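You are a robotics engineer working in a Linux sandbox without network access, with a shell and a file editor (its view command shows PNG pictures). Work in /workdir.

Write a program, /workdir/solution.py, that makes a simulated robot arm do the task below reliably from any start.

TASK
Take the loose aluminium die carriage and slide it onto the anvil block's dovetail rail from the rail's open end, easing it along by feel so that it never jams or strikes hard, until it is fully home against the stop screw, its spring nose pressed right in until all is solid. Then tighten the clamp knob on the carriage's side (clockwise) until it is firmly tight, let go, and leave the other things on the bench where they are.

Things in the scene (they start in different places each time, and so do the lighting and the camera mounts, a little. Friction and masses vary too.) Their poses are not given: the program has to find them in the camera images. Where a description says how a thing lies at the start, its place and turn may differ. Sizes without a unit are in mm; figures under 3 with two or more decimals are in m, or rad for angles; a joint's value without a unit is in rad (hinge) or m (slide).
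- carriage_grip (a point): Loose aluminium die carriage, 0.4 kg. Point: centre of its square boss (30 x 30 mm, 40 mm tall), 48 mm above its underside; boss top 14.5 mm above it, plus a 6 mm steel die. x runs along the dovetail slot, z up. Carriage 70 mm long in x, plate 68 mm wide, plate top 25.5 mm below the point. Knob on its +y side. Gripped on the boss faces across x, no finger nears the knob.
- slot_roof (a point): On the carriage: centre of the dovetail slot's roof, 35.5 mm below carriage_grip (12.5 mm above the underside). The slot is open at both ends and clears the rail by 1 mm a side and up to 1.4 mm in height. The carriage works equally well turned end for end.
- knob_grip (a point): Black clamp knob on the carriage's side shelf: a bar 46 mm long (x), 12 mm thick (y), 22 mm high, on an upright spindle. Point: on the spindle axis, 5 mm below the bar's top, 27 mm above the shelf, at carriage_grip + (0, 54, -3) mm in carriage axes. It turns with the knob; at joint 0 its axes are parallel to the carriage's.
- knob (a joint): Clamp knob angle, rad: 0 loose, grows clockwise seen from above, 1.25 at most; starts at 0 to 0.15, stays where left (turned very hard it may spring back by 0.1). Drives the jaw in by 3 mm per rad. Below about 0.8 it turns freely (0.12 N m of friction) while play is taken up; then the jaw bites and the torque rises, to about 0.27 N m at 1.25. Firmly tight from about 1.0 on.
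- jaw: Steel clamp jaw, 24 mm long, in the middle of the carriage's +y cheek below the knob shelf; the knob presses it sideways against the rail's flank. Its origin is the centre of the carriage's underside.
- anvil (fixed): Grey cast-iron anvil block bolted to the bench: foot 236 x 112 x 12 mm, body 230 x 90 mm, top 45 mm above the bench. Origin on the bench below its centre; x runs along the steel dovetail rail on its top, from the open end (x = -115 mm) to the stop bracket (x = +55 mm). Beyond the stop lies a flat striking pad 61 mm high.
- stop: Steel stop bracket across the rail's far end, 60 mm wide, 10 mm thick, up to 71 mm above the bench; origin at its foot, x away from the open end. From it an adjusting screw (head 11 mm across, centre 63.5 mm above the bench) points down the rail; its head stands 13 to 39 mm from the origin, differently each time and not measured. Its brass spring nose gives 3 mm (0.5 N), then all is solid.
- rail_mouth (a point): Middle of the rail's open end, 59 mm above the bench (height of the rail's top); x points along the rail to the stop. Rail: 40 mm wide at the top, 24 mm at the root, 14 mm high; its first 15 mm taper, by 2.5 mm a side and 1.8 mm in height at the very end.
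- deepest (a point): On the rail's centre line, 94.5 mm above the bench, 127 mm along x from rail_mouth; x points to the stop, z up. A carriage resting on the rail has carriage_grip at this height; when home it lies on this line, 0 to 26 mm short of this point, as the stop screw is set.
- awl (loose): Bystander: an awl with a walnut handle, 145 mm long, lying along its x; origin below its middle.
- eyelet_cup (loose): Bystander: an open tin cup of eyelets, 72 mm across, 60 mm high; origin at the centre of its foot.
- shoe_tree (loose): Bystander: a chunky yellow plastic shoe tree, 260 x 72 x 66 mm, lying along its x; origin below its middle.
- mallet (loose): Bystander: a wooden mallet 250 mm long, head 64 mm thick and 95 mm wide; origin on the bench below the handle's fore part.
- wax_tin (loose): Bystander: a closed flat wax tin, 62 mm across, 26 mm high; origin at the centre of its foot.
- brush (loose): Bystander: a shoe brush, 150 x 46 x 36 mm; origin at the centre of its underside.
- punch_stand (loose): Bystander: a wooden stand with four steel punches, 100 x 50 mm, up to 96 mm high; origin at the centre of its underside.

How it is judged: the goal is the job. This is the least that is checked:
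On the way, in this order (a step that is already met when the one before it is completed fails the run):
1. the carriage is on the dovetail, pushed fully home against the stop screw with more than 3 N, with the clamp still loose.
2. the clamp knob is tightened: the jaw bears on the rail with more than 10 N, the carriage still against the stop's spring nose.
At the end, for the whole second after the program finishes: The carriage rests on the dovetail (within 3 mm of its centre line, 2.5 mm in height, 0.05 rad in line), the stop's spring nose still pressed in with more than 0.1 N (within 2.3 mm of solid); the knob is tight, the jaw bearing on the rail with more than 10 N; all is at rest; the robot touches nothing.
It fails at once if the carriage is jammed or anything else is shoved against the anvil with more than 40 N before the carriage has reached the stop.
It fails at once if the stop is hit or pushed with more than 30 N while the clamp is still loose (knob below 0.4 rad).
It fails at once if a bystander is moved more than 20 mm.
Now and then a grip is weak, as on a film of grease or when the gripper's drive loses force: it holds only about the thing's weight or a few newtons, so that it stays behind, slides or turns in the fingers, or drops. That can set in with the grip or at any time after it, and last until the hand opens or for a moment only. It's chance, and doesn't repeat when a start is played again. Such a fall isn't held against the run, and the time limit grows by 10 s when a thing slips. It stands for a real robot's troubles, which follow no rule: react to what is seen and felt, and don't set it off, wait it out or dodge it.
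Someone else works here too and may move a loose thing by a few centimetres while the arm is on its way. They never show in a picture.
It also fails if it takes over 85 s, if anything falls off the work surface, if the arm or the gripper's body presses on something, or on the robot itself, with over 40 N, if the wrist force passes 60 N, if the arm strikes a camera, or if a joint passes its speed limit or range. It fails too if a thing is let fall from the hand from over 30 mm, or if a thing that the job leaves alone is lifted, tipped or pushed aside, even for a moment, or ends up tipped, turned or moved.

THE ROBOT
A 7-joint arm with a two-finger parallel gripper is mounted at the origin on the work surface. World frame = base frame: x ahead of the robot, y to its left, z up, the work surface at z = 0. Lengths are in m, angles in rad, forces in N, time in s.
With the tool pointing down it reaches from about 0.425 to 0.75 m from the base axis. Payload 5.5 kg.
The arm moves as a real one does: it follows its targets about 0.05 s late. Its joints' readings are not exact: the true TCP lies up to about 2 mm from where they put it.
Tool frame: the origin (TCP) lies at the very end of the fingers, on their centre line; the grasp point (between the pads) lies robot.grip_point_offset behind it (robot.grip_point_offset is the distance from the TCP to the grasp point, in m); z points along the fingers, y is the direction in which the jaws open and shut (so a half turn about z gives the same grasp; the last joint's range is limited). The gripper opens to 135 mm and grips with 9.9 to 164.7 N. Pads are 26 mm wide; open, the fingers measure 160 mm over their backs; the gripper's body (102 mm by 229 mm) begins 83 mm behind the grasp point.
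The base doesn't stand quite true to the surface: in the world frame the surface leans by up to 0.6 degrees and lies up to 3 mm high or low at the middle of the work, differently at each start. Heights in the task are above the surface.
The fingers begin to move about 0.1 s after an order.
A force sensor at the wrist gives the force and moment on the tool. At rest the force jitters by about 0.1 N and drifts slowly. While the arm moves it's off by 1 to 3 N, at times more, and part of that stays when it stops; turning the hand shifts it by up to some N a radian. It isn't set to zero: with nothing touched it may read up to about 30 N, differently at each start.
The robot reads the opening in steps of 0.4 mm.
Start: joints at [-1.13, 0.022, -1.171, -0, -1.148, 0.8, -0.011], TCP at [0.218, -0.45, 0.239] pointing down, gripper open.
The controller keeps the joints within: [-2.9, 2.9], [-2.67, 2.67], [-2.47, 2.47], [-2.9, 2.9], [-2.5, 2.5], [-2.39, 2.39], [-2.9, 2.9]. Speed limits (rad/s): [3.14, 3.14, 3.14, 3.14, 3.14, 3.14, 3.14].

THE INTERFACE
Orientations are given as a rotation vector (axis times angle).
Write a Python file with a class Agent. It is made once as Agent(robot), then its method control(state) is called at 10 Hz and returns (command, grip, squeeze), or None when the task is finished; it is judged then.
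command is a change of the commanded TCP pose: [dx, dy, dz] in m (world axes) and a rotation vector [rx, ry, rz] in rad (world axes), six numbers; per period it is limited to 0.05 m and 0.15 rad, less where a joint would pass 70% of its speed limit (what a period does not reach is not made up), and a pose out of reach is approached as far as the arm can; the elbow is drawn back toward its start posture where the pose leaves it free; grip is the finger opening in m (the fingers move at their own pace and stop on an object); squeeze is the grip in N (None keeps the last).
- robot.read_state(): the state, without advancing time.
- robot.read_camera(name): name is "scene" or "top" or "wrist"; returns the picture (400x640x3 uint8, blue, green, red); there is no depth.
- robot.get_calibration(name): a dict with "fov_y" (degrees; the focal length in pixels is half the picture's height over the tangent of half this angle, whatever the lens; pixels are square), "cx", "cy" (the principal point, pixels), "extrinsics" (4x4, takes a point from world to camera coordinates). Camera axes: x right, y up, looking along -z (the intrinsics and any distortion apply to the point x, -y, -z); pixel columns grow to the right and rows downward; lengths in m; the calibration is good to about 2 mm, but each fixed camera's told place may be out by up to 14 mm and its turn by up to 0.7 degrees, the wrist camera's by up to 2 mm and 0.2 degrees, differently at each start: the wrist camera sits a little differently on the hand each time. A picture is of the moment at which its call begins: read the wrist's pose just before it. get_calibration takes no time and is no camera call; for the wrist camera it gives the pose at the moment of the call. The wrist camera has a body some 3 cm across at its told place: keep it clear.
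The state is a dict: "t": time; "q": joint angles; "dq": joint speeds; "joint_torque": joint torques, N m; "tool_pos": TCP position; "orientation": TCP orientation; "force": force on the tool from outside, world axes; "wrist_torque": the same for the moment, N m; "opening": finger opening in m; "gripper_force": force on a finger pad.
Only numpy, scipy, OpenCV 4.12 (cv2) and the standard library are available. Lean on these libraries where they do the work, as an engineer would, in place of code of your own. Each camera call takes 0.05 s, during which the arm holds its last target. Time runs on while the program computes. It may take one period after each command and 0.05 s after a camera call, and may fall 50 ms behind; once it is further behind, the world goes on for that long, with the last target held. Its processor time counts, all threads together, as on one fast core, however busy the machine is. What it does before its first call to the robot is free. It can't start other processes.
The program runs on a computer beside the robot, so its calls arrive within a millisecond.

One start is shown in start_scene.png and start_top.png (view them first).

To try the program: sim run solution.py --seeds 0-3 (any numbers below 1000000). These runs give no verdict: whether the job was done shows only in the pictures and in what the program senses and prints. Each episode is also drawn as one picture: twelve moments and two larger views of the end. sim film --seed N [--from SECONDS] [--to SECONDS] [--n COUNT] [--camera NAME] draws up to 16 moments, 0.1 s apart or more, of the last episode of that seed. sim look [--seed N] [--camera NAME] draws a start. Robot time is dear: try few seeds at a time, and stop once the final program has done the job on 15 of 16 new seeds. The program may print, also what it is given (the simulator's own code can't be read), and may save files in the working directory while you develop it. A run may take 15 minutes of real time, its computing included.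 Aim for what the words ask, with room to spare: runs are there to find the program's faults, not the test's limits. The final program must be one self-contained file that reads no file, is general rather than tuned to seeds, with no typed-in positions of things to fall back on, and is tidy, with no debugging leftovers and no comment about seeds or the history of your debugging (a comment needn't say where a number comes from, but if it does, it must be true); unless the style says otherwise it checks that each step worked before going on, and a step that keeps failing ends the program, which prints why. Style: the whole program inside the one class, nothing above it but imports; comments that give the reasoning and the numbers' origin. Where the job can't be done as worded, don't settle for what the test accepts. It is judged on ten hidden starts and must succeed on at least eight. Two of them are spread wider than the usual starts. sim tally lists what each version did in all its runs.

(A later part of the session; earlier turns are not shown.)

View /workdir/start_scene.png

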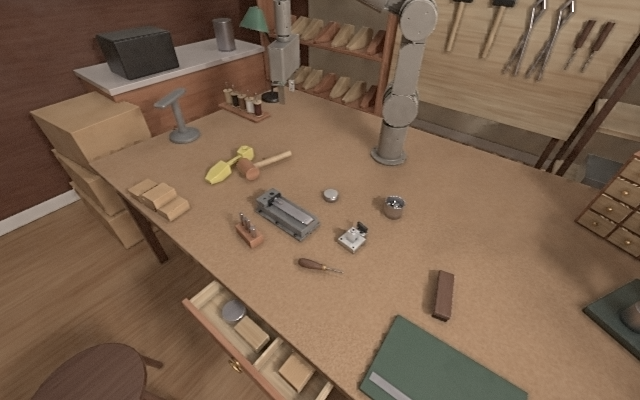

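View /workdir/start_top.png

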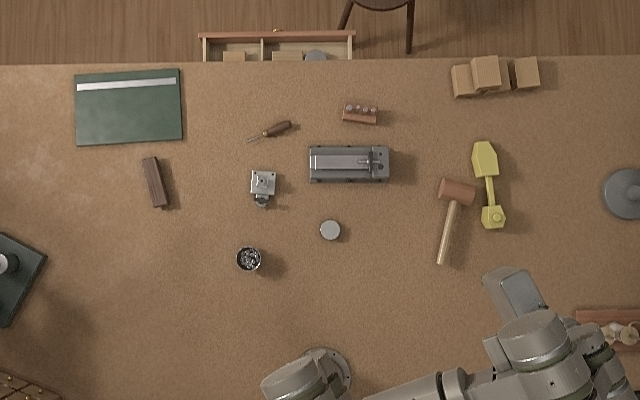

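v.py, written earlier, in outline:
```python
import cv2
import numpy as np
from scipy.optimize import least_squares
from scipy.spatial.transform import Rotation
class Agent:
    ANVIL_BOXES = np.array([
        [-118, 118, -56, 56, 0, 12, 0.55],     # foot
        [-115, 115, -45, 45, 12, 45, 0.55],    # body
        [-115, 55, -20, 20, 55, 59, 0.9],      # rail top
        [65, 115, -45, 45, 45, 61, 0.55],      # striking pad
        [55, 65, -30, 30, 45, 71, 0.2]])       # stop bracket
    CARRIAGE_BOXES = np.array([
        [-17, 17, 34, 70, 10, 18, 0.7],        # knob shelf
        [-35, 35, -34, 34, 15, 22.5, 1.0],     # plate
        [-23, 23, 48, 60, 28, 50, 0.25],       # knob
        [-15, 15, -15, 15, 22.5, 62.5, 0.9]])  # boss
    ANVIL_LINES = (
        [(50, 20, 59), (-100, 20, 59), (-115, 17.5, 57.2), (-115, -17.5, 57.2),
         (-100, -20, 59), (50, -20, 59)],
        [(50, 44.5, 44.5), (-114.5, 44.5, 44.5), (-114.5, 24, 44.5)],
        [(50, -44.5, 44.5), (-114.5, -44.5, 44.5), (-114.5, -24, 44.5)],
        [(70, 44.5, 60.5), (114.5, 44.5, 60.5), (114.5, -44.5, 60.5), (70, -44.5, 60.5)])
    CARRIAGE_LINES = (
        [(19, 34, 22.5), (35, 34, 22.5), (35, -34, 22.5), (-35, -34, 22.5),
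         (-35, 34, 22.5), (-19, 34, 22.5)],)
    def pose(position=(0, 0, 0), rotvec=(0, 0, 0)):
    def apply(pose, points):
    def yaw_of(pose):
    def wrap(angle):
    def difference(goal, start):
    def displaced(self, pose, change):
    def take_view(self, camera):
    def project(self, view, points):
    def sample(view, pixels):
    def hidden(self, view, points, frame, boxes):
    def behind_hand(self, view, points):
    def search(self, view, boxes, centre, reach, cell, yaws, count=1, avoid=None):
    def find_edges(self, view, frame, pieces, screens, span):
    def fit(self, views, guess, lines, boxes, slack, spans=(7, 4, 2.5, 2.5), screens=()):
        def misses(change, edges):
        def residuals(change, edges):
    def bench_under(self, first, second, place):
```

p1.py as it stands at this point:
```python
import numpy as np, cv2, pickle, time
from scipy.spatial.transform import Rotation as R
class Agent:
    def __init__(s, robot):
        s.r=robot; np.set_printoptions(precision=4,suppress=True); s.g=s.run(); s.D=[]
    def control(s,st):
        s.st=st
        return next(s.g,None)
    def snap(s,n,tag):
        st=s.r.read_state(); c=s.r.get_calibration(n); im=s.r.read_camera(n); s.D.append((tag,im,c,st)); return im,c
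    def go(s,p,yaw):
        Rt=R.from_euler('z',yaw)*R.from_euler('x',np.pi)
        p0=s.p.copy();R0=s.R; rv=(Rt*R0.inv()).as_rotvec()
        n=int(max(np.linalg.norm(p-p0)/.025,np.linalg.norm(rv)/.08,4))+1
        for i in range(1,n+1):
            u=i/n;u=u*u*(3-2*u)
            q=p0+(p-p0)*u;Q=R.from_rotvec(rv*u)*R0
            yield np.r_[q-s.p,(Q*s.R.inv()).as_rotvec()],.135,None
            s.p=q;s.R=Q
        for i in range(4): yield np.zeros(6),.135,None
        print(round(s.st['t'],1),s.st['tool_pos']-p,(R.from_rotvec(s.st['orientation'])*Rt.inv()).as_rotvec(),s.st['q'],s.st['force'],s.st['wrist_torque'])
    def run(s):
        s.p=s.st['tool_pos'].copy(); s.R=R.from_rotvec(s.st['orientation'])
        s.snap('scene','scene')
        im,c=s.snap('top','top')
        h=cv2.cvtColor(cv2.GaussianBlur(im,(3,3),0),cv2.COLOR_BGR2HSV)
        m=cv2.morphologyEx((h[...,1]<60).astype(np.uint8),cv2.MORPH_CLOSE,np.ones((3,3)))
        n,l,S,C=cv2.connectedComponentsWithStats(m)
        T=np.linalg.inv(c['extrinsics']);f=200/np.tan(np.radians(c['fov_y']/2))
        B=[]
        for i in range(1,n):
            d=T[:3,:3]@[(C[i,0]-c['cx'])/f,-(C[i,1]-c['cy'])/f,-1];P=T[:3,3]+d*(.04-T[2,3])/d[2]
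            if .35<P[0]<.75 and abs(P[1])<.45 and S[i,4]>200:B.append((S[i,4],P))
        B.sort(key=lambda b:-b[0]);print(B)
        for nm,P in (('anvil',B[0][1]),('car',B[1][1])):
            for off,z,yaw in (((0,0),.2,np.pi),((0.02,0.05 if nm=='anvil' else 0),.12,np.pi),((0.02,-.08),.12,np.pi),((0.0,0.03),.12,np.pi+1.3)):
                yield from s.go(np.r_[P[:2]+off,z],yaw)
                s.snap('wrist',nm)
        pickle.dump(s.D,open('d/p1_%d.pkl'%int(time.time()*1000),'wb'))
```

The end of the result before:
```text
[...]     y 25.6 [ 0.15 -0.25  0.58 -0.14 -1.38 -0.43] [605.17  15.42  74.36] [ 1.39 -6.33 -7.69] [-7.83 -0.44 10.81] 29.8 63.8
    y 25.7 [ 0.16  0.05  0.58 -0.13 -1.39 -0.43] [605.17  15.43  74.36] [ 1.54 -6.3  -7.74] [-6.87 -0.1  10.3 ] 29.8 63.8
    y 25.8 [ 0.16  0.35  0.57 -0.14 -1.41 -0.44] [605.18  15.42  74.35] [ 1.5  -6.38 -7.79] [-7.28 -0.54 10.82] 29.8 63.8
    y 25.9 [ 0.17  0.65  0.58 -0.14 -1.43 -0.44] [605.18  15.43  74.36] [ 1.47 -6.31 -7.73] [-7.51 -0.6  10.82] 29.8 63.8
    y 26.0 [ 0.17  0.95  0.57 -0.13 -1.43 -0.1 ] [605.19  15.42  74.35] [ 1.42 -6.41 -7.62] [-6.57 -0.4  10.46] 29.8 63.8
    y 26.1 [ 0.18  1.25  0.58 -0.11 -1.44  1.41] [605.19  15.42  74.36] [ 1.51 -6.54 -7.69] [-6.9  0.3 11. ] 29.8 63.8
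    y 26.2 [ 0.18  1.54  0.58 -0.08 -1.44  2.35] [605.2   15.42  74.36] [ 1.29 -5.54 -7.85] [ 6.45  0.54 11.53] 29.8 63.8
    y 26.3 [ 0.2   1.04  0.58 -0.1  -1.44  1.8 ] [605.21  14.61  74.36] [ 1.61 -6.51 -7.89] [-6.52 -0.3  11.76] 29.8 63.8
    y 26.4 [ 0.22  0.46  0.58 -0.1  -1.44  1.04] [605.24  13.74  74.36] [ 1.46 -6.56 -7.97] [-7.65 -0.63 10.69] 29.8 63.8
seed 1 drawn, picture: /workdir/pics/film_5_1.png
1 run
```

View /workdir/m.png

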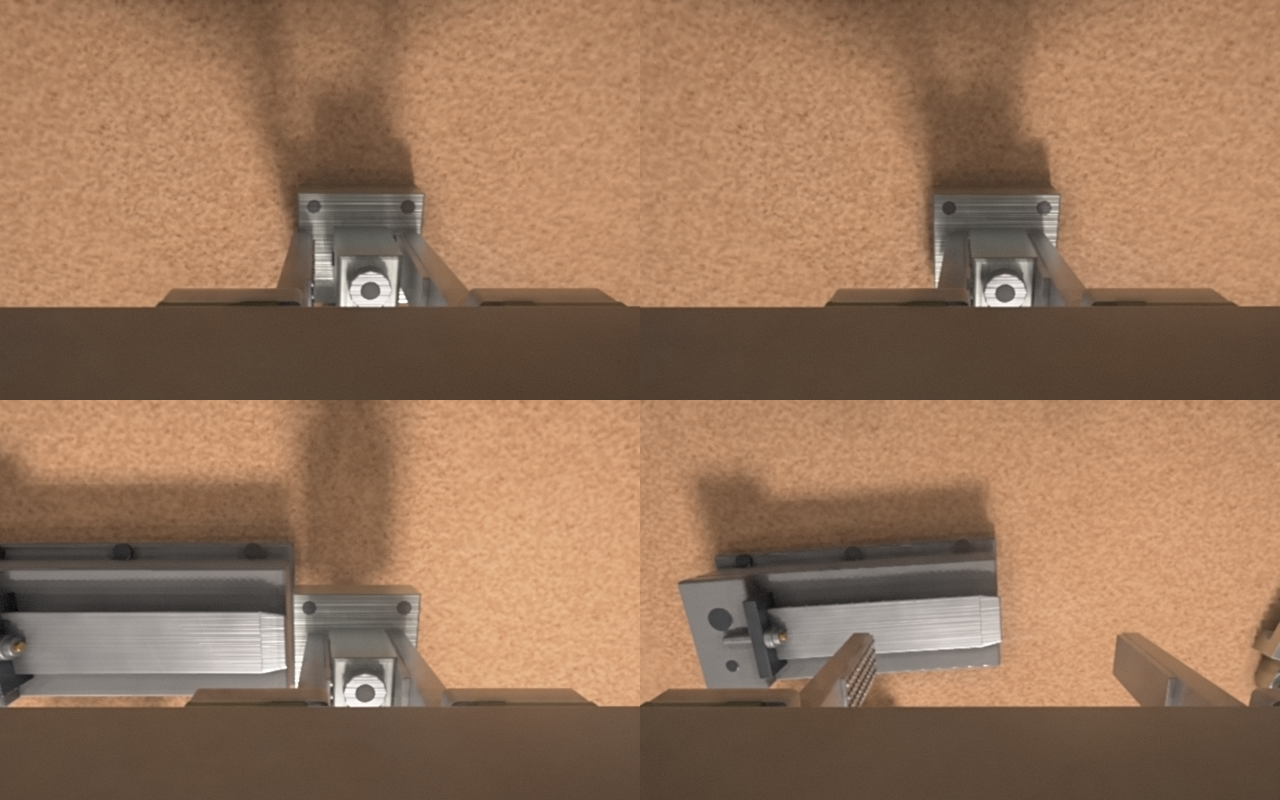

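```bash
cd /workdir; python3 - <<'E'
s=open('p2.txt').read()
s=s[:s.index("    def run(s)")]
s=s.replace("        return next(s.g,None)","        if hasattr(s,'target'): s.D.append((st,s.target))\n        return next(s.g,None)")
s+='''    def run(s):
        import pickle
        s.target=s.tool
        yield from s.go(s.down((.5,-.2,.3),2.8)@s.pose(rotvec=(.3,.3,0)))
        yield from s.go(s.down((.6,0,.2),np.pi)); yield from s.wait(5)
        for ax in (1,2,0):
            e=np.eye(6)[ax]*1e-3
            for v,n in ((.3,25),(0,8),(-.3,25),(0,8),(1.5,10),(0,8),(-1.5,1),(0,25),(-1.5,1),(0,12),(4,1),(-3,1),(0,10),(-5,1),(4,1),(0,10)):
                for i in range(n): yield from s.step(e*v)
            for A in (1,2):
                yield from s.step(e*A)
                for i in range(40): yield from s.step(e*(2*A*(-1)**(i+1)+(.3 if i<20 else -.3)))
                yield from s.step(-e*A)
        pickle.dump(s.D,open('d/id.pkl','wb'))
'''
open('p3.txt','w').write(s)
E
cat head.txt vis.txt p3.txt > p3.py; sim run p3.py --seeds 1; python3 -c "import matplotlib; print(matplotlib.__version__)"
```

```text
seed 1: ran (74.3 s)
  peaks (forces smoothed over 0.04 s; joint_speed as a share of its limit): {'wrist_N': 2.52, 'joint_speed': 0.3}
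seed 1 drawn, picture: /workdir/pics/film_6_1.png
1 run
Traceback (most recent call last):
  File "<string>", line 1, in <module>
    import matplotlib; print(matplotlib.__version__)
    ^^^^^^^^^^^^^^^^^
ModuleNotFoundError: No module named 'matplotlib'
```

```bash
cd /workdir; cat > pl.py <<'E'
import numpy as np,cv2
COL=[(0,0,220),(0,160,0),(220,0,0),(0,0,0),(200,0,200),(0,170,200),(200,170,0)]
def plot(t,panels,fn='m.png',W=1800,H=230):
    out=[]
    for name,Y,*lim in panels:
        Y=np.array(Y).reshape(len(t),-1);im=np.full((H,W,3),255,np.uint8)
        lo,hi=lim[0] if lim else (np.nanmin(Y),np.nanmax(Y)+1e-9)
        X=lambda x:50+(x-t[0])/(t[-1]-t[0])*(W-60);F=lambda y:H-15-(np.clip(y,lo,hi)-lo)/(hi-lo)*(H-30)
        st=10**np.floor(np.log10((hi-lo)/4));st*=min((1,2,5,10),key=lambda k:abs((hi-lo)/st/k-6))
        for y in np.arange(np.ceil(lo/st)*st,hi+1e-9,st): cv2.line(im,(50,int(F(y))),(W,int(F(y))),(215,)*3);cv2.putText(im,'%g'%round(y,4),(2,int(F(y))+4),0,.4,(0,0,0))
        for x in range(int(t[0])+1,int(t[-1])+1): cv2.line(im,(int(X(x)),0),(int(X(x)),H),(225,)*3);cv2.putText(im,str(x),(int(X(x)),H-2),0,.4,(0,0,0))
        for k in range(Y.shape[1]): cv2.polylines(im,[np.c_[X(t),F(Y[:,k])].astype(np.int32)],False,COL[k],1,cv2.LINE_AA)
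        cv2.putText(im,name,(60,14),0,.5,(0,0,0));out.append(im)
    im=np.vstack(out);cv2.imwrite(fn,im);return im
E
cat > ti.py <<'E'
from pl import *;import pickle
D=pickle.load(open('d/id.pkl','rb'))
g=lambda k:np.array([d[0][k] for d in D]);t=g('t');T=np.array([d[1][:3,3] for d in D]);P=g('tool_pos');o=[.6,0,.2]
I=[]
for ax,(a,b) in zip((1,2,0),((3.6,27.5),(27,51),(50.5,75))):
    m=(t>a)&(t<b);J=[0,6] if ax==1 else [1,2,4,5]
    I.append(plot(t[m],[('xyz,target',np.c_[P[m]-o,T[m,ax]-o[ax]]*1e3),('tau',(g('joint_torque')[m]-g('joint_torque')[m].mean(0))[:,J])]+([('q',(g('q')[m]-g('q')[m][0])[:,J]*1e3)] if ax!=1 else [])))
cv2.imwrite('m.png',np.vstack(I))
E
python3 ti.py
```

View /workdir/m.png

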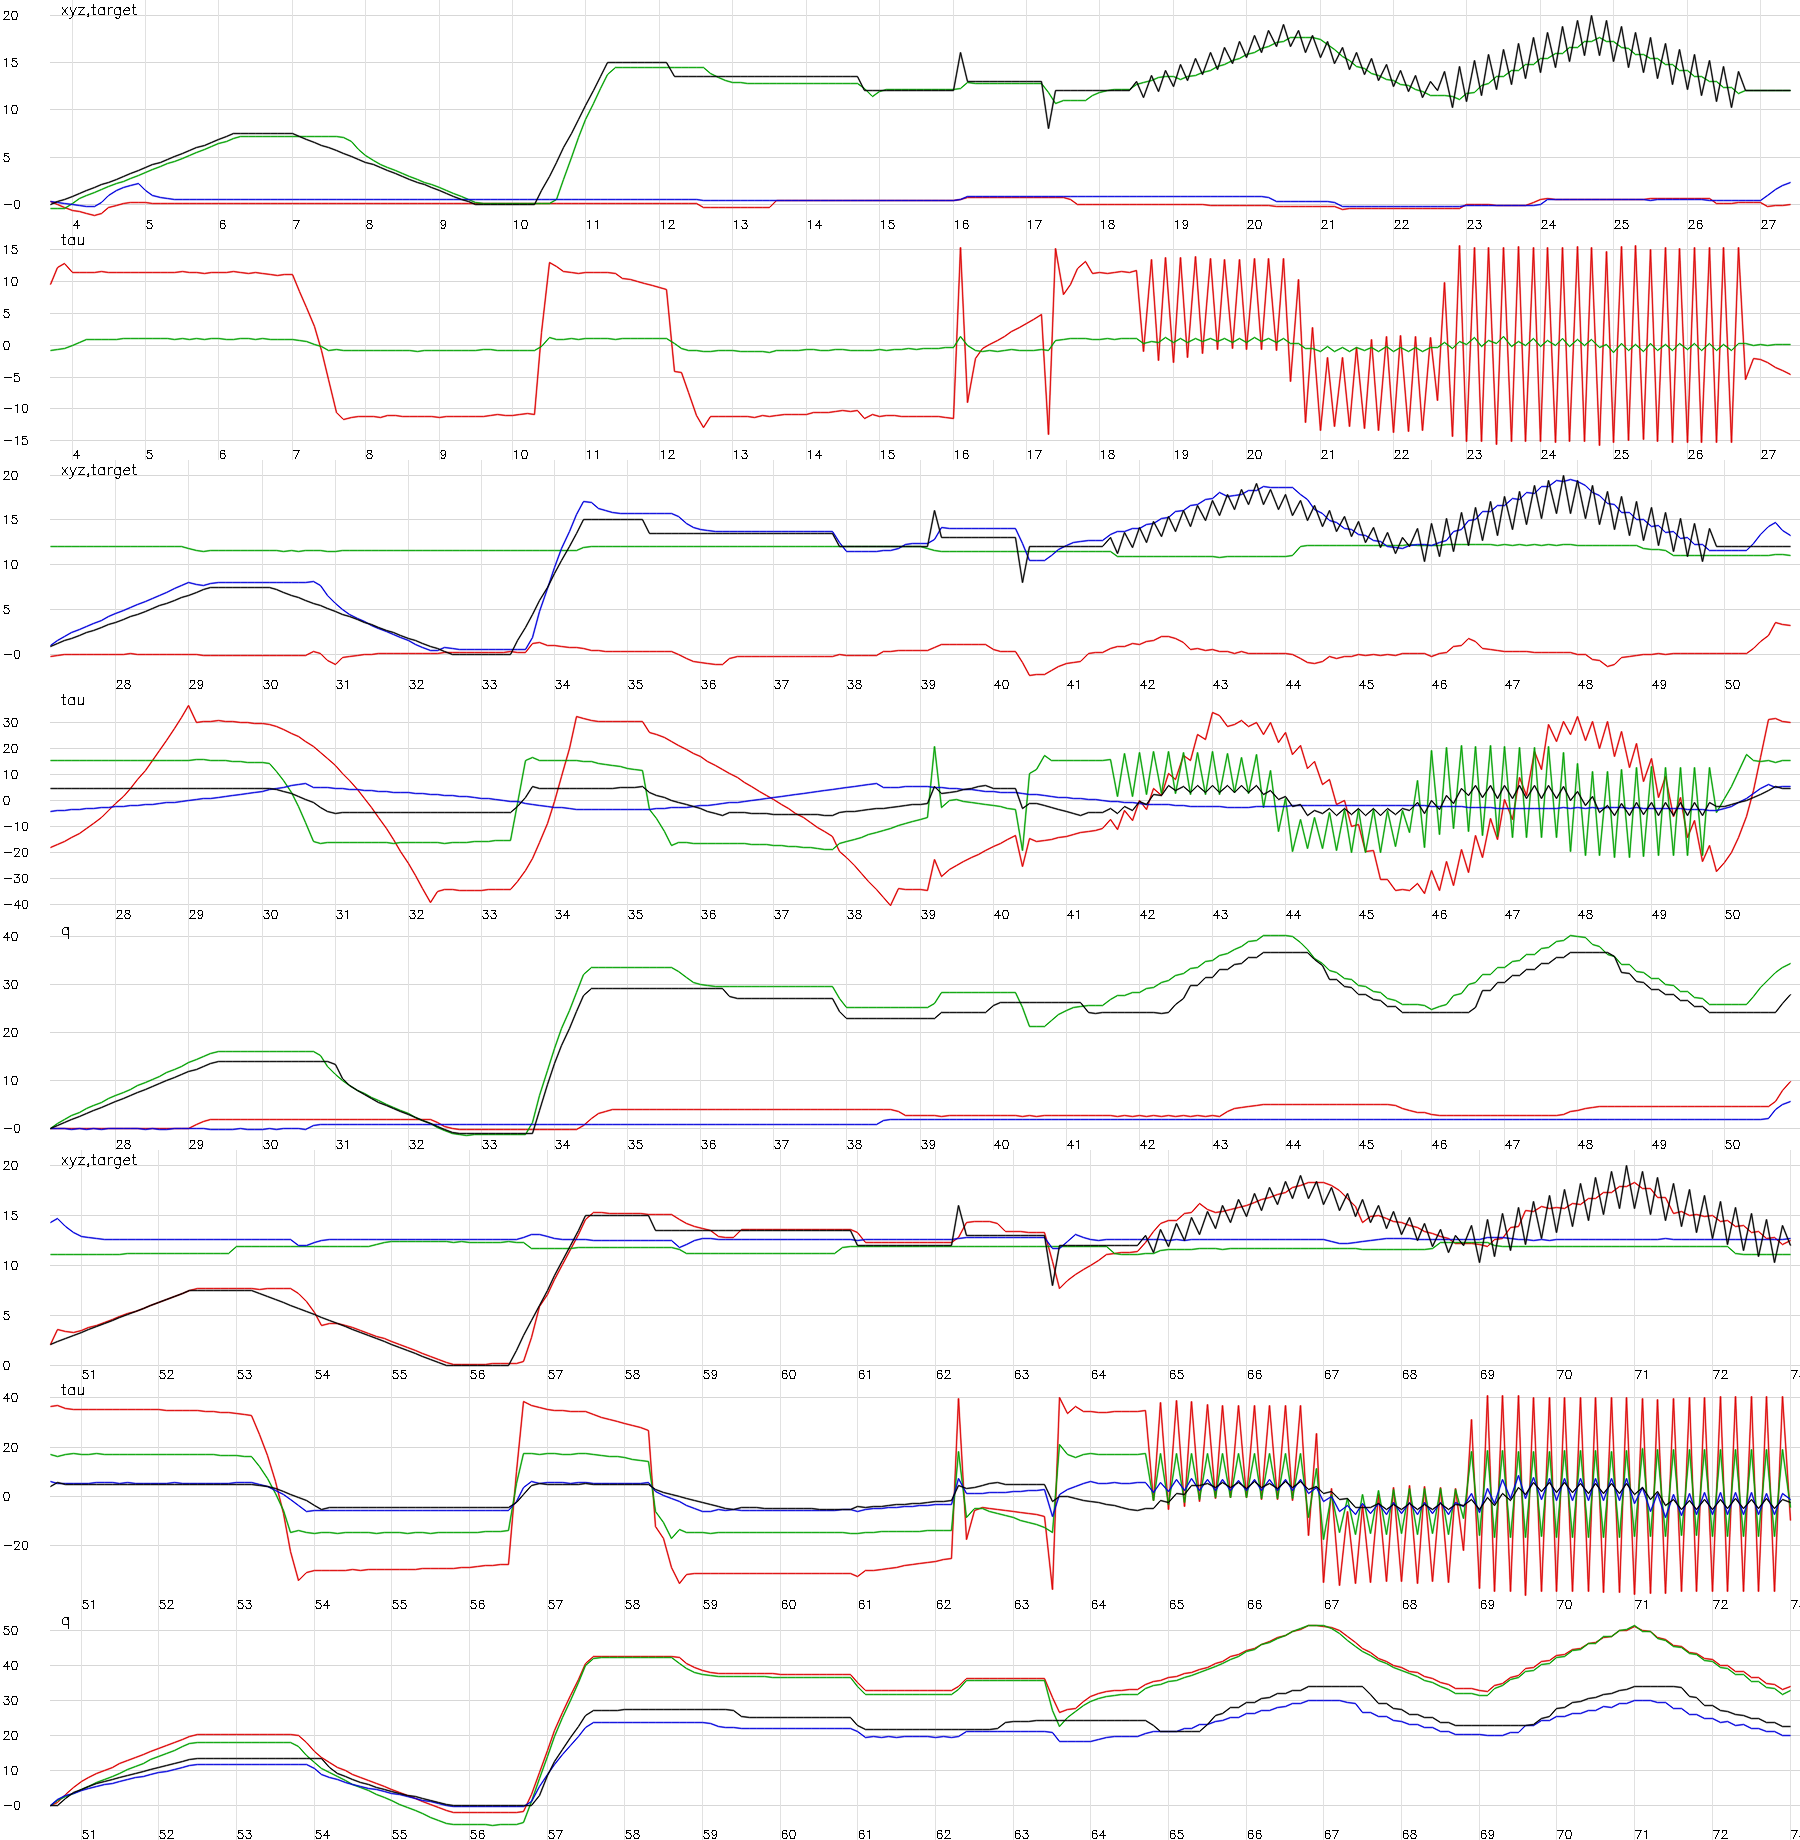

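```bash
cd /workdir; cat > tk.py <<'E'
import numpy as np,pickle,glob
from scipy.spatial.transform import Rotation as R
from scipy.optimize import least_squares
np.set_printoptions(precision=4,suppress=True,linewidth=150)
D=pickle.load(open('d/id.pkl','rb'))
S=[d[0] for d in D[:45]]+[d[3] for f in glob.glob('d/p1*') for d in pickle.load(open(f,'rb'))]
def fk(q,x,ax):
    p=np.zeros(3);M=np.eye(3);O=[];A=[]
    off=[(0,0,0),(x[5],0,x[0]),(x[6],0,x[1]),(x[7],0,0),(x[8],0,x[2]),(x[9],0,x[3]),(x[10],0,x[4])]
    for i in range(7):
        p=p+M@off[i];O.append(p);A.append(M@ax[i]);M=M@R.from_rotvec(ax[i]*q[i]).as_matrix()
    return p,M,np.c_[np.cross(A,p-np.array(O)),A].T
for s4 in (1,-1):
    ax=np.array([(0,0,1),(0,1,0),(0,-1,0),(0,0,s4),(0,-1,0),(0,1,0),(0,0,1)],float)
    r=least_squares(lambda x:np.concatenate([fk(s['q'],x,ax)[0]-s['tool_pos'] for s in S]+[x[5:]*1e-5]),np.r_[.3,.3,.3,.1,.3,np.zeros(6)])
    print(r.x,abs(r.fun).max())
    if abs(r.fun).max()<1e-3:X=r.x,ax
J=fk(D[100][0]['q'],*X)[2];print(J);print(np.linalg.pinv(J));print(np.linalg.svd(J)[2][-1])
g=lambda k:np.array([d[0][k] for d in D]);t=g('t')
print('j4',np.percentile(g('joint_torque')[50:,3],[0,5,50,95,100]))
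for a in (19.5,23.5,42.5,47,65.5,70):
    m=(t>a)&(t<a+.7);print(a);print(np.c_[g('force')[m],g('wrist_torque')[m],g('dq')[m]])
E
python3 tk.py
```

```text
[ 0.287   0.3024  0.4588  0.1211  0.4189  0.0186 -0.0149  0.024  -0.0273  0.0271  0.0035] 0.00575145421730941
[ 0.357   0.2305  0.624   0.0611  0.4473  0.1441 -0.0855  0.813  -0.8546  0.1791  0.0454] 0.014433106281192598
Traceback (most recent call last):
  File "/workdir/tk.py", line 18, in <module>
    J=fk(D[100][0]['q'],*X)[2];print(J);print(np.linalg.pinv(J));print(np.linalg.svd(J)[2][-1])
                         ^
NameError: name 'X' is not defined
```

```bash
cd /workdir; cat > tk2.py <<'E'
exec(open('tk.py').read().split('def fk')[0])
ax0=np.array([(0,0,1),(0,1,0),(0,-1,0),(0,0,1),(0,-1,0),(0,1,0),(0,0,1)],float)
def fk(q,x,ax):
    p=np.zeros(3);M=np.eye(3)
    for i in range(7):
        p=p+M@x[3*i:3*i+3];M=M@R.from_rotvec(ax[i]*q[i]).as_matrix()
    return p,M
for s in S[:45:4]:print(s['q'],s['tool_pos'],R.from_matrix(fk(s['q'],np.zeros(21),ax0)[1].T@R.from_rotvec(s['orientation']).as_matrix()).as_rotvec())
r=least_squares(lambda x:np.concatenate([fk(s['q'],x,ax0)[0]-s['tool_pos'] for s in S]+[x*1e-5]),np.zeros(21));print(r.x.reshape(7,3),abs(r.fun).max());print(abs(r.fun[:-21]).reshape(-1,3).max(1))
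g=lambda k:np.array([d[0][k] for d in D]);t=g('t')
print('j4',np.percentile(g('joint_torque')[50:,3],[0,5,50,95,100]))
for a in (23.5,65.5,70):
    m=(t>a)&(t<a+.7);print(a);print(np.c_[g('force')[m],g('wrist_torque')[m],g('dq')[m]])
E
python3 tk2.py
```

```text
[-1.1263  0.023  -1.1716  0.0001 -1.1482  0.8002 -0.0114] [ 0.22   -0.4486  0.238 ] [-0. -0. -0.]
[-0.9245  0.0306 -1.1414 -0.0698 -1.157   0.8408  0.0296] [ 0.2702 -0.407   0.2504] [-0. -0.  0.]
[-0.5644  0.1553 -0.9948 -0.1826 -1.1427  0.9877  0.0791] [ 0.3599 -0.3231  0.2704] [-0.  0. -0.]
[-0.2725  0.3927 -0.7352 -0.2756 -1.0461  1.2301  0.0554] [ 0.4513 -0.2423  0.2908] [-0. -0. -0.]
[-0.151   0.5541 -0.5576 -0.3277 -0.9393  1.4155  0.0009] [ 0.4983 -0.2009  0.3009] [-0. -0.  0.]
[-0.1401  0.547  -0.5766 -0.316  -0.9288  1.4073  0.0026] [ 0.5047 -0.1929  0.2953] [ 0.  0. -0.]
[-0.0725  0.4055 -0.7789 -0.1474 -0.9704  1.1594  0.0275] [ 0.5512 -0.1026  0.2495] [0. 0. 0.]
[-0.0159  0.297  -0.9735 -0.0189 -0.975   0.9216 -0.001 ] [ 0.5935 -0.0133  0.2044] [ 0.  0. -0.]
[-0.01    0.2819 -0.9975 -0.0017 -0.975   0.8858 -0.0096] [ 0.6006 -0.0012  0.2006] [0. 0. 0.]
[-0.01    0.2816 -0.9975 -0.0003 -0.9791  0.8817 -0.0099] [ 0.6003 -0.0004  0.2004] [ 0. -0.  0.]
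[-0.0083  0.2816 -0.9975 -0.0002 -0.9834  0.8791 -0.0099] [0.5993 0.0006 0.1999] [ 0. -0.  0.]
[-0.0062  0.2816 -0.9949 -0.0001 -0.9862  0.877  -0.0069] [0.5997 0.0019 0.201 ] [-0. -0. -0.]
[[-0.     -0.      0.1393]
 [-0.      0.0071  0.1393]
 [ 0.      0.0071  0.3138]
 [-0.      0.0071  0.2123]
 [-0.     -0.0052  0.2123]
 [-0.     -0.0052  0.1367]
 [-0.     -0.0052  0.415 ]] 4.149899982882426e-06
[0. 0. 0. 0. 0. 0. 0. 0. 0. 0. 0. 0. 0. 0. 0. 0. 0. 0. 0. 0. 0. 0. 0. 0. 0. 0. 0. 0. 0. 0. 0. 0. 0. 0. 0. 0. 0. 0. 0. 0. 0. 0. 0. 0. 0. 0. 0. 0. 0.
 0. 0. 0. 0. 0. 0. 0. 0. 0. 0. 0. 0. 0. 0. 0. 0. 0. 0. 0. 0. 0. 0. 0. 0. 0. 0.]
j4 [-11.9005 -10.2822  -1.5252   7.2024   8.4959]
23.5
[[ 1.6756 -5.9619 -3.2234 -0.0214 -0.0526  0.0941 -0.0077 -0.0012 -0.0002 -0.0026  0.0001 -0.     -0.0006]
 [ 1.7914 -7.4353 -3.3648 -0.1805 -0.0596  0.0915  0.0276 -0.0003 -0.0004  0.0003  0.0006  0.0006 -0.001 ]
 [ 1.6869 -6.1985 -3.2718 -0.019  -0.0523  0.1055 -0.0083 -0.0003 -0.0004 -0.0015  0.0003  0.0013  0.0001]
 [ 1.8867 -7.8029 -3.183  -0.1851 -0.0721  0.0882  0.027  -0.0014  0.001   0.0012 -0.0004 -0.0238 -0.0009]
 [ 1.1864 -5.7933 -3.7679 -0.031   0.0209  0.1032 -0.0078 -0.0124  0.002  -0.0011  0.0019 -0.0017 -0.0001]
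 [ 1.2327 -7.9595 -3.3364 -0.1831 -0.0518  0.0989  0.0279  0.0005  0.0004  0.0005 -0.001   0.0003  0.0008]]
65.5
[[ 1.3334 -6.4856 -3.5863 -0.0697 -0.0196  0.0968  0.0002  0.0018 -0.0023  0.0004 -0.0011  0.0005 -0.0005]
 [ 1.6154 -6.2415 -2.8049 -0.0701 -0.0707  0.0955  0.0002  0.0363  0.0436  0.0006  0.0077  0.0362 -0.0002]
 [ 1.236  -6.6139 -3.5142 -0.0724 -0.0098  0.0974 -0.0001  0.0018 -0.003   0.0009 -0.0007 -0.0007 -0.0004]
 [ 1.9254 -6.7731 -3.1331 -0.0671 -0.109   0.1    -0.0009  0.0361  0.043   0.0002  0.0062  0.0248  0.0001]
 [ 1.2336 -6.9209 -3.5742 -0.0679 -0.0309  0.1009 -0.0007  0.0018 -0.001   0.0021 -0.0007 -0.0005  0.0007]
 [ 1.1491 -7.0491 -2.9877 -0.0665 -0.0463  0.1029 -0.0001  0.0361  0.042   0.0006  0.0043  0.0015 -0.    ]]
70
[[ 1.2857 -6.8801 -3.2363 -0.0719 -0.026   0.1016 -0.0007  0.0534  0.0728 -0.0004  0.0101  0.0247  0.0007]
 [ 3.2855 -6.7016 -2.909  -0.0726 -0.2445  0.0984  0.0002 -0.0164 -0.0317 -0.0002  0.0056 -0.009  -0.0006]
 [ 1.1695 -6.6614 -2.8021 -0.0703  0.0016  0.1004 -0.002   0.0538  0.0721 -0.0002  0.0112  0.0176 -0.0001]
 [ 2.9893 -6.8774 -2.91   -0.0713 -0.2406  0.1014 -0.0003 -0.0162 -0.034  -0.0004  0.0069 -0.0093  0.0002]
 [ 0.9033 -6.8667 -3.0916 -0.0807  0.0296  0.1065 -0.0002  0.0543  0.0714  0.0003  0.0125  0.0096 -0.0007]
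 [ 3.2115 -6.922  -2.8647 -0.0726 -0.2307  0.1032 -0.0002 -0.0163 -0.0342 -0.0004  0.0072 -0.0074  0.    ]]
```

```bash
cd /workdir; cat > tk3.py <<'E'
exec(open('tk.py').read().split('def fk')[0])
ax=np.array([(0,0,1),(0,1,0),(0,-1,0),(0,0,1),(0,-1,0),(0,1,0),(0,0,1)],float)
off=[(0,0,0),(0,0,.2786),(0,.0213,.3138),(0,0,0),(0,0,.4246),(0,-.0156,.1367),(0,0,.415)]
def J(q):
    p=np.zeros(3);M=np.eye(3);O=[];A=[]
    for i in range(7):
        p=p+M@off[i];O.append(p);A.append(M@ax[i]);M=M@R.from_rotvec(ax[i]*q[i]).as_matrix()
    return p,np.c_[np.cross(A,p-np.array(O)),A].T
np.set_printoptions(precision=2)
for q in ([0,.47,-1.0,0,-.89,.78,0],[0,.13,-1.43,0,-1.03,.55,0],[0,.68,-.77,0,-.78,.91,0]):
    p,j=J(q);print(p,np.linalg.svd(j)[2][-1]);print(j)
    for dq in ([2.5,4.5,4.5,0,3.3,8,6],[2.5,4.5,4.5,4,3.3,8,6],[2.5,4.5,4.5,-4,3.3,8,6]):
        print(j@dq,np.linalg.pinv(j)@j@dq)
g=lambda k:np.array([d[0][k] for d in D]);t=g('t')
j=J(D[100][0]['q'])[1]
for a,k in ((21.2,1),(44.2,2),(67.3,0)):
    m=(t>a)&(t<a+1.05);x=g('joint_torque')[m];print(abs(np.diff(x,axis=0)).mean(0)/2,np.linalg.pinv(j)[:,k])
E
python3 tk3.py
```

```text
[0.66 0.01 0.09] [-0.   -0.21 -0.4  -0.    0.72  0.53 -0.  ]
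[[-0.01 -0.19  0.47  0.    0.51 -0.41  0.  ]
 [ 0.66  0.    0.    0.52  0.    0.   -0.  ]
 [ 0.   -0.66  0.52 -0.02  0.1  -0.    0.  ]
 [ 0.    0.    0.    0.99  0.    0.    0.  ]
 [ 0.    1.   -1.    0.   -1.    1.    0.  ]
 [ 1.    0.    0.    0.1   0.    0.   -1.  ]]
[-0.39  1.65 -0.32  0.01  4.7  -3.5 ] [ 2.5   5.31  6.04 -0.    0.56  5.99  6.  ]
[-0.38  3.73 -0.39  3.99  4.7  -3.1 ] [2.5  5.31 6.04 4.   0.56 5.99 6.  ]
[-0.39 -0.42 -0.26 -3.97  4.7  -3.9 ] [ 2.5   5.31  6.04 -4.    0.56  5.99  6.  ]
[0.54 0.01 0.06] [ 0.   -0.22 -0.34  0.    0.7   0.58 -0.  ]
[[-0.01 -0.22  0.53  0.    0.53 -0.41  0.  ]
 [ 0.54  0.    0.    0.53  0.    0.   -0.  ]
 [ 0.   -0.54  0.5  -0.02  0.07 -0.    0.  ]
 [ 0.    0.    0.    1.    0.    0.    0.  ]
 [ 0.    1.   -1.    0.   -1.    1.    0.  ]
 [ 1.    0.    0.    0.01  0.    0.   -1.  ]]
[-0.18  1.34  0.05  0.01  4.7  -3.5 ] [2.5  5.49 6.02 0.   0.15 5.39 6.  ]
[-0.18  3.47 -0.01  4.01  4.7  -3.46] [2.5  5.49 6.02 4.   0.15 5.39 6.  ]
[-0.18 -0.78  0.11 -3.99  4.7  -3.54] [ 2.5   5.49  6.02 -4.    0.15  5.39  6.  ]
[0.73 0.01 0.08] [-0.   -0.22 -0.44 -0.    0.72  0.49  0.  ]
[[-0.01 -0.2   0.45  0.    0.5  -0.41  0.  ]
 [ 0.73  0.    0.    0.51  0.    0.   -0.  ]
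 [ 0.   -0.73  0.53 -0.02  0.11 -0.    0.  ]
 [ 0.    0.    0.    0.99  0.    0.    0.  ]
 [ 0.    1.   -1.    0.   -1.    1.    0.  ]
 [ 1.    0.    0.    0.12  0.    0.   -1.  ]]
[-0.59  1.82 -0.53  0.01  4.7  -3.5 ] [2.5  5.22 5.98 0.   0.91 6.36 6.  ]
[-0.58  3.85 -0.6   3.98  4.7  -3.02] [2.5  5.22 5.98 4.   0.91 6.36 6.  ]
[-0.6  -0.21 -0.47 -3.96  4.7  -3.98] [ 2.5   5.22  5.98 -4.    0.91  6.36  6.  ]
[6.87 1.16 0.26 0.13 0.05 0.11 0.32] [ 1.67 -0.   -0.   -0.    0.   -0.    1.67]
[0.28 2.62 7.38 0.18 0.03 1.15 0.02] [-0.    0.25  2.27  0.   -0.04  1.97  0.  ]
[ 0.3  18.16  8.81  0.24  2.24  0.86  0.06] [0.02 2.91 3.11 0.   1.5  1.7  0.02]
```

```bash
cd /workdir; python3 - <<'E'
s=open('p3.txt').read()
s=s[:s.index("    def run(s)")]
s+='''    def jac(s,q):
        ax=np.array([(0,0,1),(0,1,0),(0,-1,0),(0,0,1),(0,-1,0),(0,1,0),(0,0,1)],float)
        off=[(0,0,0),(0,0,.2786),(0,.0213,.3138),(0,0,0),(0,0,.4246),(0,-.0156,.1367),(0,0,.415)]
        p=np.zeros(3);M=np.eye(3);O=[];A=[]
        for i in range(7):
            p=p+M@off[i];O.append(p);A.append(M@ax[i]);M=M@Rotation.from_rotvec(ax[i]*q[i]).as_matrix()
        return np.c_[np.cross(A,p-np.array(O)),A].T
    amp=0;sg=1;last=np.zeros(6)
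    def step(s,d):
        old=s.displaced(s.target,s.last)
        s.target=s.displaced(s.target,np.array(d,float)); s.sg*=-1
        s.last=s.amp*s.sg*s.jac(s.st['q'])@np.array([2.7,5.1,5.4,-4,-3.6,9,5])*1e-3
        yield s.difference(s.displaced(s.target,s.last),old),s.grip,s.sq
    def run(s):
        import pickle
        s.target=s.tool
        for amp in (0,.7,1):
            yield from s.go(s.down((.6,.1,.22),np.pi))
            yield from s.go(s.down((.6,.05,.2),np.pi)); s.amp=amp; yield from s.wait(6)
            for v,n in (((0,-2,0),30),((0,-.4,0),10),((0,.3,0),6),((.3,0,0),6),((-.3,0,0),6),((0,0,.3),6),((0,0,-.3),6),((0,0,0),10)):
                for i in range(n): yield from s.step(np.r_[v,0,0,0]*1e-3)
            s.amp=0
        pickle.dump(s.D,open('d/id_%d.pkl'%abs(s.st['force'].sum()*100),'wb'))
'''
open('p4.txt','w').write(s)
E
cat head.txt vis.txt p4.txt > p4.py; sim run p4.py --seeds 2-3
cat > ti.py <<'E'
from pl import *;import pickle,glob
from v import Agent as A
I=[]
for f in glob.glob('d/id_*'):
    D=pickle.load(open(f,'rb'))[30:]
    g=lambda k:np.array([d[0][k] for d in D]);t=g('t');E=np.array([A.difference(A.pose(d[0]['tool_pos'],d[0]['orientation']),d[1]) for d in D])*1e3
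    I.append(plot(t,[('err',E[:,:3],(-3,3)),('rot',E[:,3:],(-6,6)),('F',g('force')-g('force').mean(0)),('tau',g('joint_torque')-g('joint_torque').mean(0))]))
cv2.imwrite('m.png',np.vstack(I))
E
python3 ti.py
```

View /workdir/m.png

```text
seed 2: ran (34.1 s)
  peaks (forces smoothed over 0.04 s; joint_speed as a share of its limit): {'wrist_N': 3.14, 'joint_speed': 0.26}
seed 3: ran (34.1 s)
  peaks (forces smoothed over 0.04 s; joint_speed as a share of its limit): {'wrist_N': 3.14, 'joint_speed': 0.26}
seed 2 drawn, picture: /workdir/pics/film_8_2.png
seed 3 drawn, picture: /workdir/pics/film_8_3.png
2 run
```

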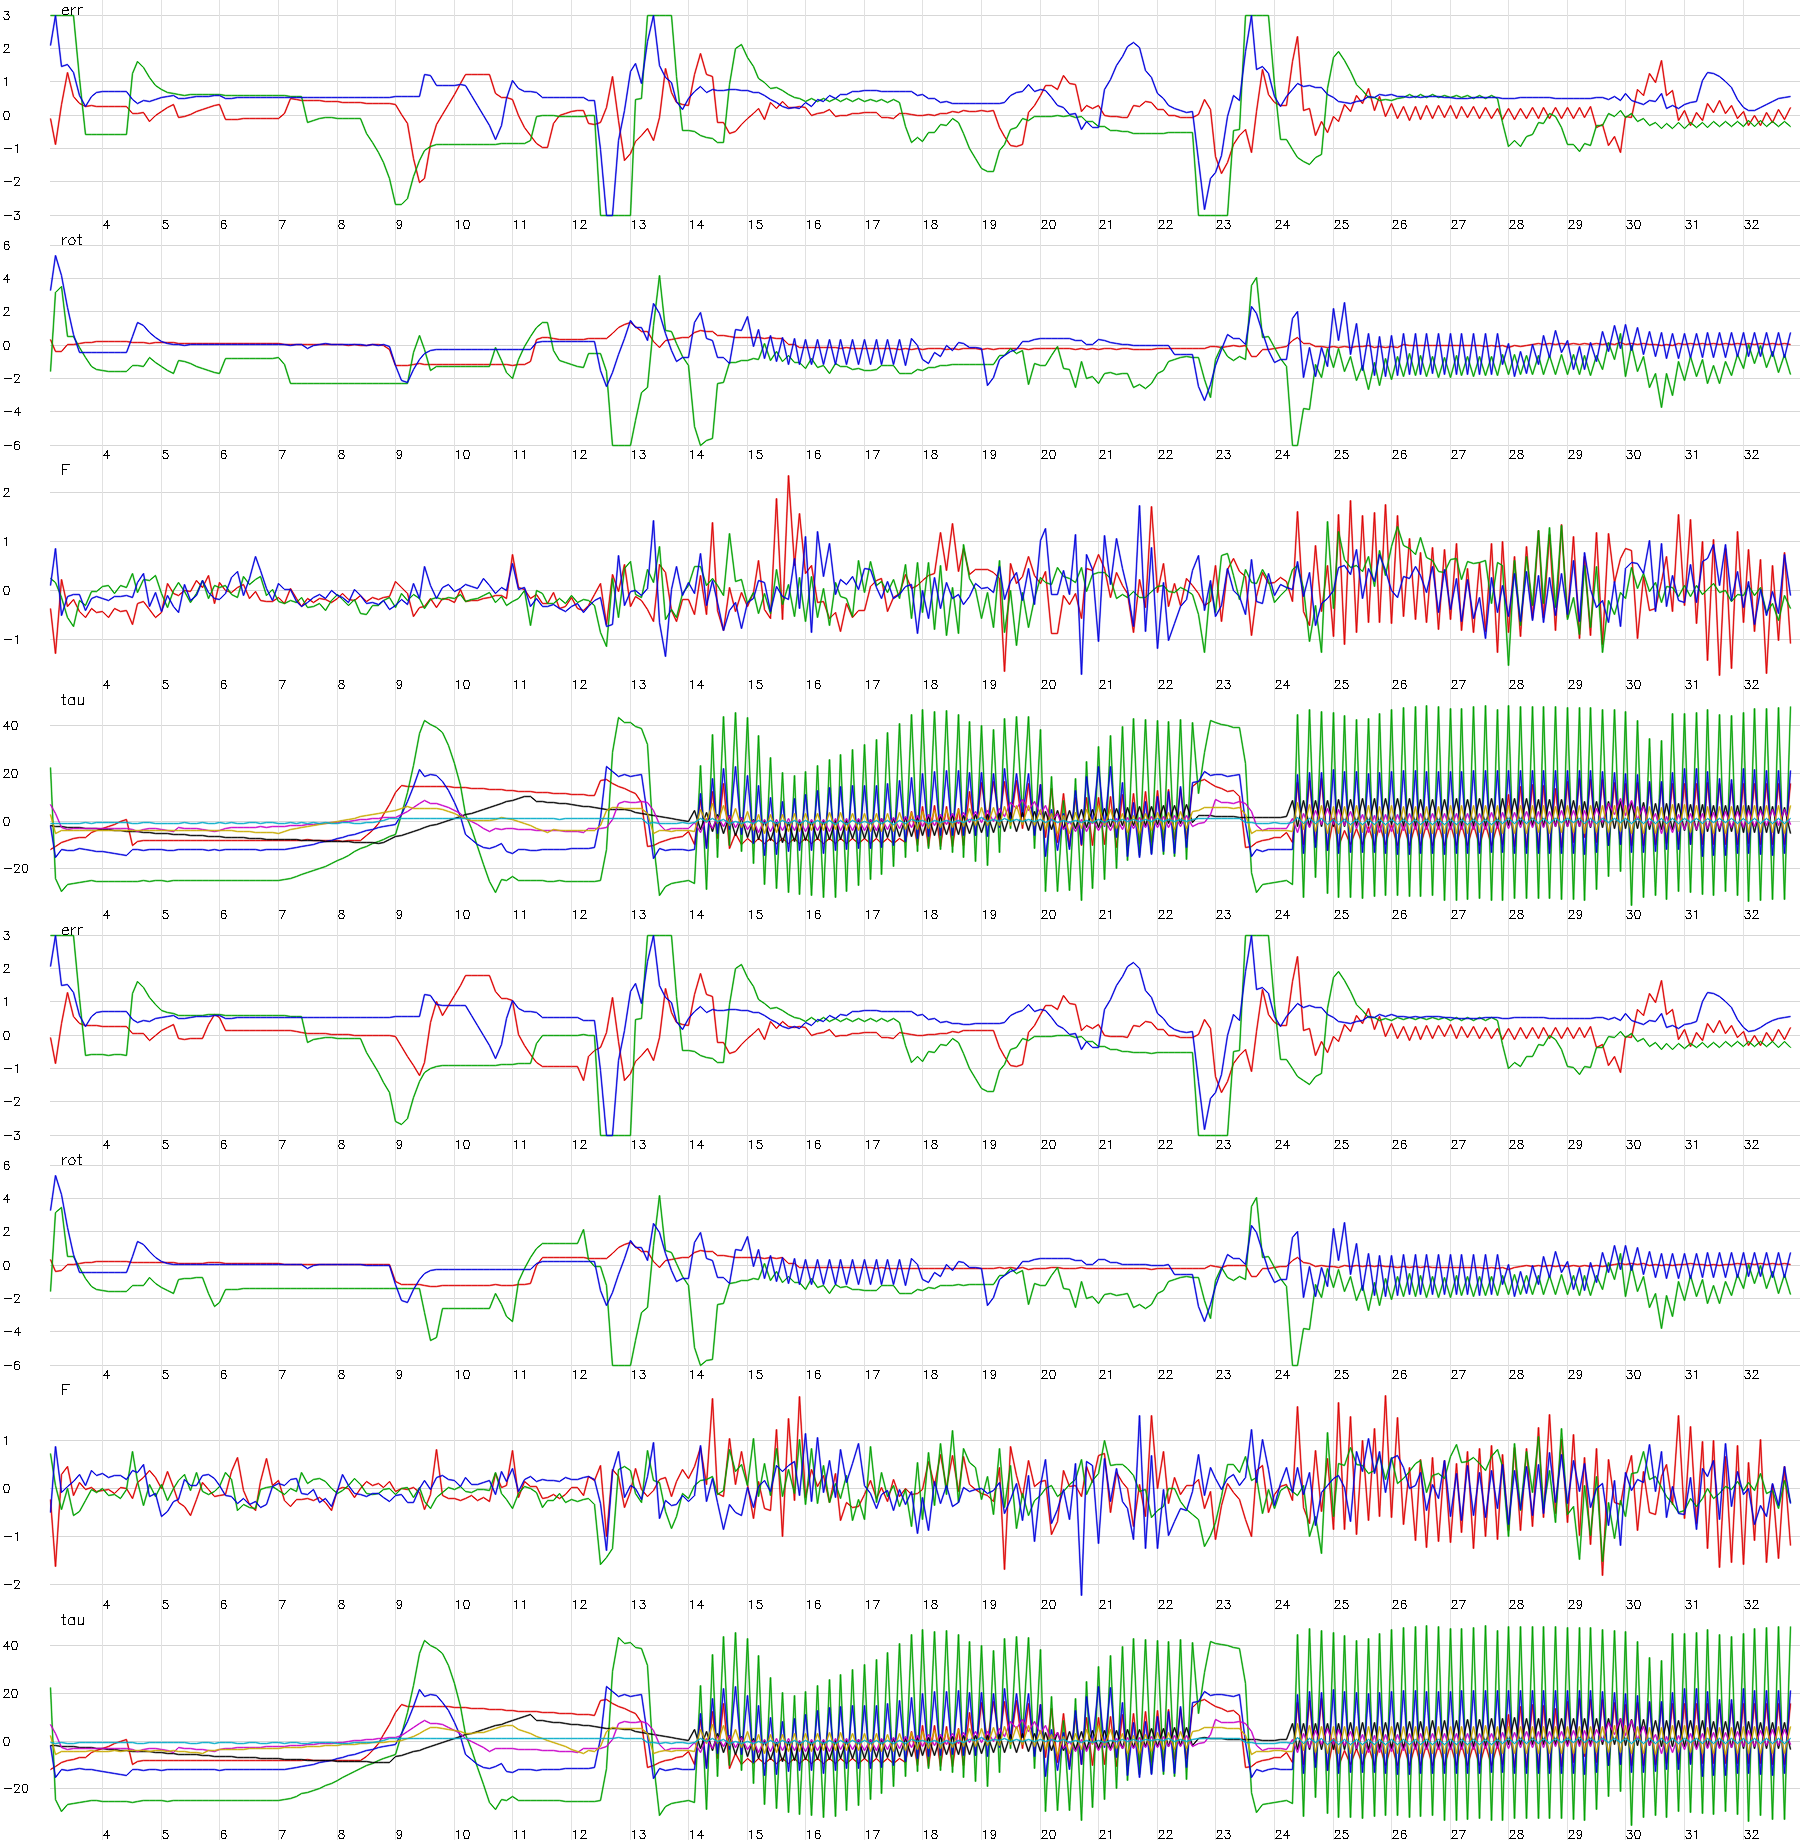

